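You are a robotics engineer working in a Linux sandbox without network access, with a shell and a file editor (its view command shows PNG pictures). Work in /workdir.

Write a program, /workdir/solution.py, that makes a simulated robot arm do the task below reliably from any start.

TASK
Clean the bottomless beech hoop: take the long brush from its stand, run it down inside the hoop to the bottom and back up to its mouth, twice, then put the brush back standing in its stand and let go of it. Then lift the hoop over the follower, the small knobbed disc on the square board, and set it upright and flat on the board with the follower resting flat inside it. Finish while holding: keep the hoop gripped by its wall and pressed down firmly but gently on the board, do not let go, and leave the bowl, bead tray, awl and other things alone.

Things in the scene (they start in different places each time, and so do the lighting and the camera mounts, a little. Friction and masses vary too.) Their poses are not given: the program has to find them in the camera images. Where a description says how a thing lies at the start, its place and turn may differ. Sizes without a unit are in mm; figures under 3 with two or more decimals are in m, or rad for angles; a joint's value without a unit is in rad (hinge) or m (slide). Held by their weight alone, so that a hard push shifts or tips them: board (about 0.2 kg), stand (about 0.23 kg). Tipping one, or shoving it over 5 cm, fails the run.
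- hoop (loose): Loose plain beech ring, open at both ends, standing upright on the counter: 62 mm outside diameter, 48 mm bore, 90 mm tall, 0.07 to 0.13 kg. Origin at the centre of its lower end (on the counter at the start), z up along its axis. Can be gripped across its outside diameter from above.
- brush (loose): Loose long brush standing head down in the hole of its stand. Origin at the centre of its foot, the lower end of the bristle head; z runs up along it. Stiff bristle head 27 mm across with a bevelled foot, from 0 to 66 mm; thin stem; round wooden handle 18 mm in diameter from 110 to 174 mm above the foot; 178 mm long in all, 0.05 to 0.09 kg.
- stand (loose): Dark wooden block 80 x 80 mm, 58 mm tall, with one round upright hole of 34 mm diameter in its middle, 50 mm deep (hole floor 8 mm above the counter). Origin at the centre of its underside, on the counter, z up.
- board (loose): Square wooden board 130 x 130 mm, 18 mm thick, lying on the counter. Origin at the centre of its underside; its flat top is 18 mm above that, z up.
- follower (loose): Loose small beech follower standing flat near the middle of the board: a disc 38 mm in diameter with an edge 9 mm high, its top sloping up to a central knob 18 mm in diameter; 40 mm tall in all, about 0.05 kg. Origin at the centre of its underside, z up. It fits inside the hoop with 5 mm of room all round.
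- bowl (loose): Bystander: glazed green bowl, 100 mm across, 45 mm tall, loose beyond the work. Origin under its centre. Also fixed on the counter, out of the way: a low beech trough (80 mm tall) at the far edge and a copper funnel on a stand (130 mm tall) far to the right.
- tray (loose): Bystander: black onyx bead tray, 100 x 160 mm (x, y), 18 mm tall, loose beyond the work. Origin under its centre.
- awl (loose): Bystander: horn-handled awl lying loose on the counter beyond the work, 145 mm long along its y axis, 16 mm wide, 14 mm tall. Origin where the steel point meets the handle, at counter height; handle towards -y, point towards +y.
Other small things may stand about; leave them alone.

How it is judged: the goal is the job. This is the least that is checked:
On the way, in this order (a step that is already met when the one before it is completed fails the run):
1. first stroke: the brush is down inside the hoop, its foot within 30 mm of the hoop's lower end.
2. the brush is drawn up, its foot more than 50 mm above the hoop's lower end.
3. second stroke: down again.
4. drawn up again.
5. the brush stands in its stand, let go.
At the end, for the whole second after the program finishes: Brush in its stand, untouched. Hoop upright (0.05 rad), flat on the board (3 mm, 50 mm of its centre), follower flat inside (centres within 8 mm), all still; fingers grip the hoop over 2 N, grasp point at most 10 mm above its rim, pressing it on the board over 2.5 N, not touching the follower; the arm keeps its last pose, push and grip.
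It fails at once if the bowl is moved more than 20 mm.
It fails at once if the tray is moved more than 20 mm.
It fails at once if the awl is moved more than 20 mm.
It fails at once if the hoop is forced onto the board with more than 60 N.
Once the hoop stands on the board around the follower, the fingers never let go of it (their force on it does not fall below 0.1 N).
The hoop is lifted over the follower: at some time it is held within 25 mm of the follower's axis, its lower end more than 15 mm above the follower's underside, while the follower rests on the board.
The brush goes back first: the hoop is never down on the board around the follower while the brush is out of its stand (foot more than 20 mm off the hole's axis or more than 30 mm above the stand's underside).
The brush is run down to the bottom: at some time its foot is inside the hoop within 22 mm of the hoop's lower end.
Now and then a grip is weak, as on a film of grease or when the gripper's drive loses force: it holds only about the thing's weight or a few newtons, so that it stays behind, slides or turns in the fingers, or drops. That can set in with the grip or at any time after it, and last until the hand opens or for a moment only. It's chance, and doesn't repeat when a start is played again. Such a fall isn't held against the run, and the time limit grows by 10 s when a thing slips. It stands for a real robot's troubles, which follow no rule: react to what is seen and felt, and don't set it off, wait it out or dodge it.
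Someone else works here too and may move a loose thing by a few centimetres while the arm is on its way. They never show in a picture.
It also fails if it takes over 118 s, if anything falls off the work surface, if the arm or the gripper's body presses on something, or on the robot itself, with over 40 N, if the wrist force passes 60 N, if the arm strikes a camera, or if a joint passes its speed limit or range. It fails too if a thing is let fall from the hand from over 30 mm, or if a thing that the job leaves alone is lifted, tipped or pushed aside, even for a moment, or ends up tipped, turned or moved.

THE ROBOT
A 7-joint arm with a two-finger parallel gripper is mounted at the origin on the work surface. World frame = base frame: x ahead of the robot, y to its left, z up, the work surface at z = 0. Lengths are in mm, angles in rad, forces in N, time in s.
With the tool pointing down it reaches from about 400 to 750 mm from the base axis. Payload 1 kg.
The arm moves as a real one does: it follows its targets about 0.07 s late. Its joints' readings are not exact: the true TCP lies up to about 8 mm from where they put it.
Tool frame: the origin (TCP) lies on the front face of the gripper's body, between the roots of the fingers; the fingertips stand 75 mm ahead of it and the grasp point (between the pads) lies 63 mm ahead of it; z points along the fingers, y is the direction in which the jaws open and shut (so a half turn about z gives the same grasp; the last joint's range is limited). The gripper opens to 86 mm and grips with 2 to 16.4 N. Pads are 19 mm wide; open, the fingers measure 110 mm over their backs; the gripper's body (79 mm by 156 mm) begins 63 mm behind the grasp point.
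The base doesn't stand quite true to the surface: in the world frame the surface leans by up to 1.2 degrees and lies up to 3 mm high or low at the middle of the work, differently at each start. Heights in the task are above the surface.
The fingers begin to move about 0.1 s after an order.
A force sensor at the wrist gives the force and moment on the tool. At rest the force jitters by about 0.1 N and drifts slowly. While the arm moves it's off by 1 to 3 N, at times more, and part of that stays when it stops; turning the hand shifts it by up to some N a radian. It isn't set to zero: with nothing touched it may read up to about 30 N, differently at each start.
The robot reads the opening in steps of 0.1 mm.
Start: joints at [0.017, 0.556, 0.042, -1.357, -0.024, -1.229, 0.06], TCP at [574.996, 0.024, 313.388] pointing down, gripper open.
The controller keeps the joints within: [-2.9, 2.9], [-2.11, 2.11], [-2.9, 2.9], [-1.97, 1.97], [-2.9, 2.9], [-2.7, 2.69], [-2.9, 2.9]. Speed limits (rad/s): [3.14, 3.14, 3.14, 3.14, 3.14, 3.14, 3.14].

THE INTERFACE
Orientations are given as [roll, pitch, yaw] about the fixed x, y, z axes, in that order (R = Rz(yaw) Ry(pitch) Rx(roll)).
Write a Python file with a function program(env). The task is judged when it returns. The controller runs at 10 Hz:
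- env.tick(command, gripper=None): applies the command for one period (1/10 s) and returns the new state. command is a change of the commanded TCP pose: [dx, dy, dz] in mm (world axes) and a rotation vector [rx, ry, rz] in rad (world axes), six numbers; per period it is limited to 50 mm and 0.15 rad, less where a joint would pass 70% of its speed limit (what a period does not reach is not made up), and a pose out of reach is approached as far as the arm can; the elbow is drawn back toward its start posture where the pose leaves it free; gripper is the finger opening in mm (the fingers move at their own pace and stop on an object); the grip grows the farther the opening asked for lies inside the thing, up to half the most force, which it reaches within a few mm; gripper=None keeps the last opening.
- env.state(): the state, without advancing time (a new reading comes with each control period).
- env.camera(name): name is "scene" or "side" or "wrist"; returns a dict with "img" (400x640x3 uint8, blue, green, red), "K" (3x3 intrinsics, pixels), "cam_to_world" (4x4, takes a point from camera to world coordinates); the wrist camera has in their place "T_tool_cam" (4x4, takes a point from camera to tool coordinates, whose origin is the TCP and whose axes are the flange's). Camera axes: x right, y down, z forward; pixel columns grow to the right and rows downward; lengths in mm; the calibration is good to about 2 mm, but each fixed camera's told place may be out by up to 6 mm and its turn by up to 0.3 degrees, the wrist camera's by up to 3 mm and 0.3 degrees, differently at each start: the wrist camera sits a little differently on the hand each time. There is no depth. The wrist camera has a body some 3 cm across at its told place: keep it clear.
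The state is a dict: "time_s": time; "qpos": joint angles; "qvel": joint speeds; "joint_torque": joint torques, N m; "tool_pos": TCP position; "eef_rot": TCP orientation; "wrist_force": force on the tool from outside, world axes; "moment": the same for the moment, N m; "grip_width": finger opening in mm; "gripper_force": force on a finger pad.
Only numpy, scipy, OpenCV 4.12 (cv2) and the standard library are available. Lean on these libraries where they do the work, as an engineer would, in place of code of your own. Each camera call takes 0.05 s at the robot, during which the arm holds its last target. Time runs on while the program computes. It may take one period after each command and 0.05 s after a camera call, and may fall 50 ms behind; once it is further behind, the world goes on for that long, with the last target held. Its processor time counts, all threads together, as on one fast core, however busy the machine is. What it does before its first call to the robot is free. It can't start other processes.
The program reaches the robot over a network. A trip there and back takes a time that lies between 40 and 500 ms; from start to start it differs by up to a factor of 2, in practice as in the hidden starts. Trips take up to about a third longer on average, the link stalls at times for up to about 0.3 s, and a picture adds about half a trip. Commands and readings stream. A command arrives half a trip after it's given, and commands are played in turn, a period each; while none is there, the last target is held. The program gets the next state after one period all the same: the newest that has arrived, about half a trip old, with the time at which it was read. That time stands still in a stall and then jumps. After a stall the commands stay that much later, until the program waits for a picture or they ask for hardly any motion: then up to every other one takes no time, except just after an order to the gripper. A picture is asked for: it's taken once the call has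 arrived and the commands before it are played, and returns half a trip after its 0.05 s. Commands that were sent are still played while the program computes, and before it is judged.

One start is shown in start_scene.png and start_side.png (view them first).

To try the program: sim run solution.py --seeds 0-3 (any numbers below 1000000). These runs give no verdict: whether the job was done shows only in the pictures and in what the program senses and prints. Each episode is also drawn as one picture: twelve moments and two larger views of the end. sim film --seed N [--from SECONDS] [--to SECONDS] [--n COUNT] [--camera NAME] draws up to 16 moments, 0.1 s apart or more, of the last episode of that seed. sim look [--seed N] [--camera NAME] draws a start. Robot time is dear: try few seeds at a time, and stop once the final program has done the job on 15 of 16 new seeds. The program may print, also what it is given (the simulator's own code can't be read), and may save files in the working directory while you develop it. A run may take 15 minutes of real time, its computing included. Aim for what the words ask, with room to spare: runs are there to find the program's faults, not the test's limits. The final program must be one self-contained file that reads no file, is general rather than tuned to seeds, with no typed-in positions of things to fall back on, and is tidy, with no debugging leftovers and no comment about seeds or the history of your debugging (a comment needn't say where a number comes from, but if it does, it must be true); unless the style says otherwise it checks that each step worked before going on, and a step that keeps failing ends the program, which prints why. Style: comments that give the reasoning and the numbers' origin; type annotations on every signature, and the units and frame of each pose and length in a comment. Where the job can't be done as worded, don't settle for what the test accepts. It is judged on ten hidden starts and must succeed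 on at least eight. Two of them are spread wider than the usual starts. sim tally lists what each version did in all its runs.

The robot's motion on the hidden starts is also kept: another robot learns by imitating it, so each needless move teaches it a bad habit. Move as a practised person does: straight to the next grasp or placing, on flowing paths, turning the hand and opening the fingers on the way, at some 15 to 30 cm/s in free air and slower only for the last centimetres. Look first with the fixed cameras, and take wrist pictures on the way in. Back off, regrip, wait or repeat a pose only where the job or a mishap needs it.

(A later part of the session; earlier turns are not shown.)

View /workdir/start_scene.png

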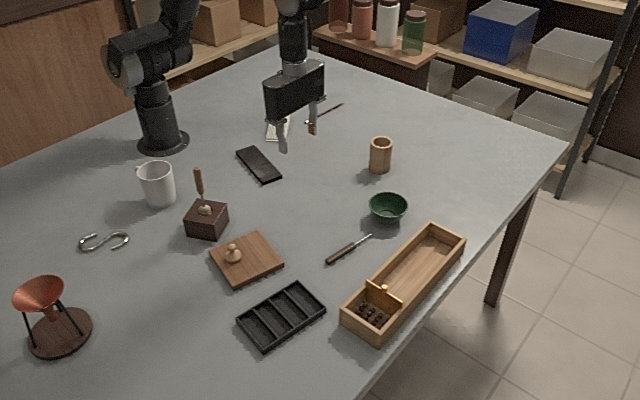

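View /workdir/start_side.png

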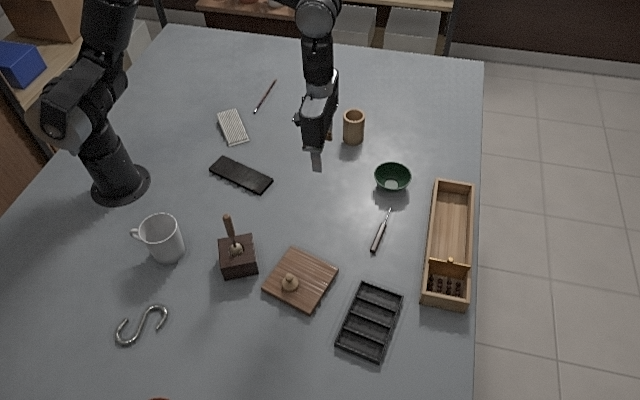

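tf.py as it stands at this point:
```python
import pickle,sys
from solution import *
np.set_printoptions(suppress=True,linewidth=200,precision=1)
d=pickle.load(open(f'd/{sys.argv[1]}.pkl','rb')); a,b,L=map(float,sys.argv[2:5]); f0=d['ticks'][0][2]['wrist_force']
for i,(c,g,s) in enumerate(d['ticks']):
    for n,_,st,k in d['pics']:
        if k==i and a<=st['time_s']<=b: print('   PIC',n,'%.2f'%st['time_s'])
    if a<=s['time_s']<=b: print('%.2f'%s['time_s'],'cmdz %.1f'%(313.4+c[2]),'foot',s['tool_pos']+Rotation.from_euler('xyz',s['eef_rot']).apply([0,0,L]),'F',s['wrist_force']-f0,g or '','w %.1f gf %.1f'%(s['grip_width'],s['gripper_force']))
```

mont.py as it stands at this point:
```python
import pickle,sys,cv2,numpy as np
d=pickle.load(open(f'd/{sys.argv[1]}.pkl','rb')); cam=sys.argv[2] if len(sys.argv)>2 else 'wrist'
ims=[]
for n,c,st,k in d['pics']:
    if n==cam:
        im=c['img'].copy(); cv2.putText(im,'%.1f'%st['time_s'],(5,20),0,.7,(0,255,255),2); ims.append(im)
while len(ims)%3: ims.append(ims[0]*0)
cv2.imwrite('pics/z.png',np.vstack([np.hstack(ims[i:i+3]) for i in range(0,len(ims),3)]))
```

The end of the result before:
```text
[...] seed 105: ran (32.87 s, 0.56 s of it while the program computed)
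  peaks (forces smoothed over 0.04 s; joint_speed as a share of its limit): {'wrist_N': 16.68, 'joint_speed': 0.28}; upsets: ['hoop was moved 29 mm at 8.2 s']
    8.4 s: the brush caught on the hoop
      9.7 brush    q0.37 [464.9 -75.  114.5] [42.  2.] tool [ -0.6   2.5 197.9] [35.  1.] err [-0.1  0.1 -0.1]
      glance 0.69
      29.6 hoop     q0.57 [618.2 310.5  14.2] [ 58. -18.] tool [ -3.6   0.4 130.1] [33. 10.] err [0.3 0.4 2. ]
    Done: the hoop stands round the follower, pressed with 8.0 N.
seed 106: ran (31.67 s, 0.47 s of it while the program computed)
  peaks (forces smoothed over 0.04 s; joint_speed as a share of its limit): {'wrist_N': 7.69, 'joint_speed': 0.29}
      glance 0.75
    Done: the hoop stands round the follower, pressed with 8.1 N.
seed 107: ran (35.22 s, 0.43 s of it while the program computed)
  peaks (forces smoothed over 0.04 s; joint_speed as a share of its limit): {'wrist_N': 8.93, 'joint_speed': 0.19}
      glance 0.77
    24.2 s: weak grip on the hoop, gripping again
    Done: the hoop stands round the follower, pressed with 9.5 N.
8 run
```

```bash
cd /workdir; sed -n '/seed 105/,/seed 106/p;/seed 100/,/seed 101/p' n1.txt | cut -c1-150; python3 - <<'E'
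import pickle,numpy as np,cv2
np.set_printoptions(suppress=True,precision=0)
for r,t,h in(('b3',2.7,(548,-178)),('c3',2.8,(548,-178)),('a3',2.9,(548,-178)),('c13',7.6,(562,-300)),('n102',6.2,None),('n103',6.9,None),('n105',8.2,None)):
    d=pickle.load(open(f'd/{r}.pkl','rb')); S=[x[2] for x in d['ticks']]+[p[2] for p in d['pics']]; S.sort(key=lambda s:s['time_s'])
    ts=[s['time_s'] for s in S]; P=np.array([s['tool_pos'] for s in S])
    h=h or [n[2][:2,3] for n in d['notes'] if n[1]=='hoop'][0]
    print(r,t,np.array(h),[np.array([np.interp(t-dt,ts,P[:,k]) for k in range(3)])-[*h,63] for dt in(0,.3,.6,1)])
d=pickle.load(open('d/n102.pkl','rb')); P=[p for p in d['pics'] if p[0]!='wrist']
e=pickle.load(open('d/n100.pkl','rb')); W=[p for p in e['pics'] if p[0]=='wrist']
f=pickle.load(open('d/n105.pkl','rb')); V=[p for p in f['pics'] if p[0]=='wrist']
cv2.imwrite('pics/z.png',np.vstack([np.hstack([P[2][1]['img'],P[4][1]['img'],W[4][1]['img']]),np.hstack([V[1][1]['img'],V[2][1]['img'],V[-1][1]['img']])]))
E
python3 tf.py n105 6.8 10 195 | cut -c1-110
```

View /workdir/pics/z.png

```text
seed 100: ran (32.3 s, 0.58 s of it while the program computed)
  peaks (forces smoothed over 0.04 s; joint_speed as a share of its limit): {'wrist_N': 8.25, 'joint_speed': 0.21}
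      2.2 stand    q0.85 [ 497.3 -124.2   -2.2] [10.  4.] tool [ -0.4  -4.4 289.4] [11. -5.] err [0.2 0.6 0.2]
      2.2 brush    q0.79 [ 496.8 -123.3    5.9] [17. -5.] tool [ -0.9  -5.3 281.4] [17.  5.] err [0.2 0.6 0.2]
      7.6 brush    q0.90 [577.1 344.5 116.2] [14. 10.] tool [ -2.8  -0.4 195.7] [14. -9.] err [-0.2 -0.7  0.9]
      7.6 brush    q0.86 [576.9 344.5 116.9] [18. 11.] tool [ -3.   -0.3 195. ] [ 19. -10.] err [-0.2 -0.7  0.9]
      7.7 hoop     q0.95 [573.1 353.6  -6.5] [17.  4.] tool [ -7.   -9.5 318.4] [18. -3.] err [-0.2 -0.7  0.9]
      15.1 brush    q0.92 [ 498.7 -122.4   79.5] [ 1. -2.] tool [ -3.8  -0.5 198.8] [ 5. -4.] err [0.7 1.1 1.4]
      15.1 brush    q0.87 [ 500.2 -122.5   83.3] [0. 1.] tool [ -2.3  -0.5 195. ] [ 5. -7.] err [0.7 1.1 1.4]
      15.2 stand    q0.96 [ 492.4 -122.7   -4.6] [20.  9.] tool [-10.5   0.2 282.8] [ 25. -15.] err [0.7 1.1 1.4]
      20.2 hoop     q0.91 [573.6 352.9  -4.8] [23.  2.] tool [  1.   -0.1 189.9] [6. 2.] err [ 0.  -0.5  0.6]
      glance 0.80
      24.0 hoop     q0.68 [564.9  47.4  69.2] [30. -7.] tool [ -1.6  -2.2 130.4] [9. 8.] err [0.2 1.1 0.9]
      24.1 board    q0.93 [546.8  17.7  -5.9] [26.  9.] tool [-18.2  27.3 205.9] [ 4. -8.] err [0.2 1.1 0.9]
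      24.1 follower q0.00 [481.6  -6.3  14. ] [23.  2.] tool [-83.9  51.3 187.4] [ 1. -1.] err [0.2 1.1 0.9]
    24.0 s: looking for the board again
      find board 0.78 [554.9   9.9   0. ] [0. 0. 1.]
      26.0 hoop     q0.76 [502.2 -38.4  69.7] [29.  3.] tool [ -1.6  -1.4 130.6] [ 7. -2.] err [ 0.3  0.4 -0. ]
      26.0 board    q0.98 [548.   16.4  -5.3] [13.  4.] tool [ 45.9 -56.4 204.4] [-10.  -2.] err [ 0.3  0.4 -0. ]
      26.0 follower q0.68 [536.2  10.5  12.3] [22.  5.] tool [ 33.7 -50.4 187.1] [-0. -3.] err [ 0.3  0.4 -0. ]
      29.3 hoop     q0.64 [533.6  10.3  13. ] [47.  5.] tool [ -4.4  -1.2 131.1] [31. -4.] err [0.1 0.  1.7]
    Done: the hoop stands round the follower, pressed with 7.9 N.
seed 101: ran (32.38 s, 0.47 s of it while the program computed)
seed 105: ran (32.87 s, 0.56 s of it while the program computed)
  peaks (forces smoothed over 0.04 s; joint_speed as a share of its limit): {'wrist_N': 16.68, 'joint_speed': 0.28}; upsets: ['hoop was moved 29 mm at
      2.9 stand    q0.83 [ 560.5 -275.5   -1.6] [ 8. -0.] tool [  7.3  -4.7 289.1] [ 9. -0.] err [0.1 0.6 0.5]
      2.9 brush    q0.77 [ 560.2 -274.9    6.4] [  8. -13.] tool [  7.   -5.3 281.1] [ 9. 13.] err [0.1 0.6 0.5]
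      7.4 brush    q0.89 [451.7 -77.1 114.7] [-3. -3.] tool [ -3.2   1.3 197.5] [-1.  4.] err [ 0.3 -0.6  1.2]
      7.5 brush    q0.89 [452.3 -76.8 117.2] [ 5. -3.] tool [ -2.6   1.  195. ] [7. 4.] err [ 0.3 -0.6  1.2]
      7.5 hoop     q0.94 [458.7 -72.4   1.5] [17.  0.] tool [  3.5  -3.5 310.7] [20.  1.] err [ 0.3 -0.6  1.2]
    8.4 s: the brush caught on the hoop
      9.7 brush    q0.37 [464.9 -75.  114.5] [42.  2.] tool [ -0.6   2.5 197.9] [35.  1.] err [-0.1  0.1 -0.1]
      9.8 brush    q0.81 [424.6 -73.3 136.3] [336.   0.] tool [-41.    0.9 176.4] [330.   2.] err [-0.1  0.1 -0.1]
      9.8 hoop     q0.97 [494.8 -61.7   0.7] [ 37. -17.] tool [ 30.1 -11.  311.5] [30. 19.] err [-0.1  0.1 -0.1]
      17.1 brush    q0.88 [ 560.6 -275.1   76.5] [ 23. -20.] tool [-43.5   1.  182.6] [317.   6.] err [-0.1  0.5  0.7]
      17.2 stand    q0.98 [ 557.2 -275.    -0.1] [ 38. -14.] tool [-69.3   2.  254.7] [331.   0.] err [-0.1  0.5  0.7]
      21.5 hoop     q0.93 [497.8 -63.7  -0.2] [23. -6.] tool [  3.8   2.  192.3] [-13. -11.] err [ 0.4 -0.7  0.6]
      glance 0.69
      25.8 hoop     q0.78 [579.2 264.8  76.1] [20. -2.] tool [  0.6   1.3 128.9] [-3. -3.] err [-0.4 -0.5  0.3]
      25.8 board    q0.97 [603.3 309.7  -3.2] [23. -5.] tool [ 26.5 -43.2 207.9] [-1. -0.] err [-0.4 -0.5  0.3]
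      25.8 follower q0.74 [622.  309.1  13.6] [21. -8.] tool [ 44.8 -42.6 190.6] [-2.  3.] err [-0.4 -0.5  0.3]
      29.6 hoop     q0.60 [620.6 309.8  14.6] [ 35. -10.] tool [ -1.2   1.1 129.6] [10.  1.] err [0.3 0.4 2. ]
      29.6 hoop     q0.57 [618.2 310.5  14.2] [ 58. -18.] tool [ -3.6   0.4 130.1] [33. 10.] err [0.3 0.4 2. ]
    Done: the hoop stands round the follower, pressed with 8.0 N.
seed 106: ran (31.67 s, 0.47 s of it while the program computed)
b3 2.7 [ 548 -178] [array([-62., 220., 204.]), array([-57., 212., 224.]), array([-57., 211., 225.]), array([-50., 208., 227.])]
c3 2.8 [ 548 -178] [array([-64., 222., 194.]), array([-58., 213., 221.]), array([-57., 211., 225.]), array([-52., 209., 227.])]
a3 2.9 [ 548 -178] [array([-60., 219., 206.]), array([-55., 211., 235.]), array([-55., 211., 236.]), array([-54., 210., 236.])]
c13 7.6 [ 562 -300] [array([ -9., 124., 251.]), array([-14., 204., 251.]), array([-19., 265., 252.]), array([-23., 368., 250.])]
n102 6.2 [ 441. -211.] [array([ 51.,  27., 250.]), array([ 88.,  95., 250.]), array([126., 165., 249.]), array([160., 231., 236.])]
n103 6.9 [472. 116.] [array([ 12., -67., 251.]), array([  23., -144.,  250.]), array([  35., -221.,  250.]), array([  39., -270.,  235.])]
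n105 8.2 [459. -72.] [array([  6.,   1., 225.]), array([ -3.,  -2., 246.]), array([ -5.,  -3., 249.]), array([  1., -11., 251.])]
6.80 cmdz 311.0 foot [ 485.5 -127.9  119.4] F [0.8 1.9 0.3]  w 17.7 gf 8.2
6.90 cmdz 311.0 foot [ 474.5 -106.7  119.7] F [ 1.4  0.2 -1.6]  w 17.7 gf 8.2
6.99 cmdz 311.0 foot [466.5 -91.3 120. ] F [2.5 0.7 0.1]  w 17.7 gf 8.2
   PIC wrist 7.41
7.55 cmdz 309.1 foot [454.6 -75.5 117. ] F [ 0.2  0.1 -0.8]  w 17.7 gf 8.2
7.67 cmdz 305.2 foot [454.4 -75.3 116.9] F [ 0.3 -0.  -1. ]  w 17.7 gf 8.2
7.75 cmdz 298.9 foot [454.6 -75.3 116.8] F [ 0.4  0.2 -1.1]  w 17.7 gf 8.2
7.87 cmdz 290.4 foot [456.4 -74.8 116.1] F [0.7 0.7 0.2]  w 17.7 gf 8.2
7.97 cmdz 279.7 foot [458.3 -73.5 110.7] F [ 0.8 -0.3 -0.2]  w 17.7 gf 8.2
8.04 cmdz 266.9 foot [461.  -72.7 106.3] F [1.1 0.3 0.5]  w 17.7 gf 8.2
8.17 cmdz 252.8 foot [462.9 -71.3  94.7] F [ 1.  -0.6 -0.9]  w 17.7 gf 8.2
8.28 cmdz 238.6 foot [468.8 -73.   87.7] F [ 1.1  0.8 14.2]  w 17.7 gf 8.2
8.36 cmdz 266.6 foot [473.7 -74.4  80. ] F [ 2.1 -0.7 11.4]  w 18.2 gf 8.2
8.46 cmdz 268.7 foot [460.  -71.   58.1] F [-1.4  0.4 -3. ]  w 17.8 gf 8.1
8.57 cmdz 273.0 foot [468.7 -73.5  49.8] F [ 3.9 -0.9 13.8]  w 17.7 gf 8.1
8.67 cmdz 280.2 foot [455.1 -70.1  59.3] F [-3.6  0.5 -0.4]  w 17.7 gf 8.2
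8.78 cmdz 289.5 foot [465.5 -71.5  69.8] F [ 1.6 -1.6  0.4]  w 17.7 gf 8.2
8.85 cmdz 298.9 foot [459.9 -70.8  71.2] F [-0.7  1.2 -1.2]  w 17.7 gf 8.2
8.97 cmdz 306.0 foot [463.2 -72.2  81.5] F [ 1.1  0.8 -1.5]  w 17.7 gf 8.2
9.06 cmdz 310.4 foot [464.3 -72.3  91.2] F [ 1.  -0.4 -0.9]  w 17.7 gf 8.2
9.17 cmdz 312.1 foot [465.3 -72.5 102.5] F [ 0.5 -0.9 -1. ]  w 17.7 gf 8.2
9.28 cmdz 312.5 foot [465.8 -72.4 110.9] F [ 0.3  0.3 -0.3]  w 17.7 gf 8.2
   PIC wrist 9.68
9.89 cmdz 311.6 foot [465.6 -72.5 117.4] F [ 0.3  0.2 -0.9]  w 17.7 gf 8.2
10.00 cmdz 309.8 foot [465.6 -72.5 117.4] F [ 0.3  0.2 -0.9]  w 17.7 gf 8.2
```

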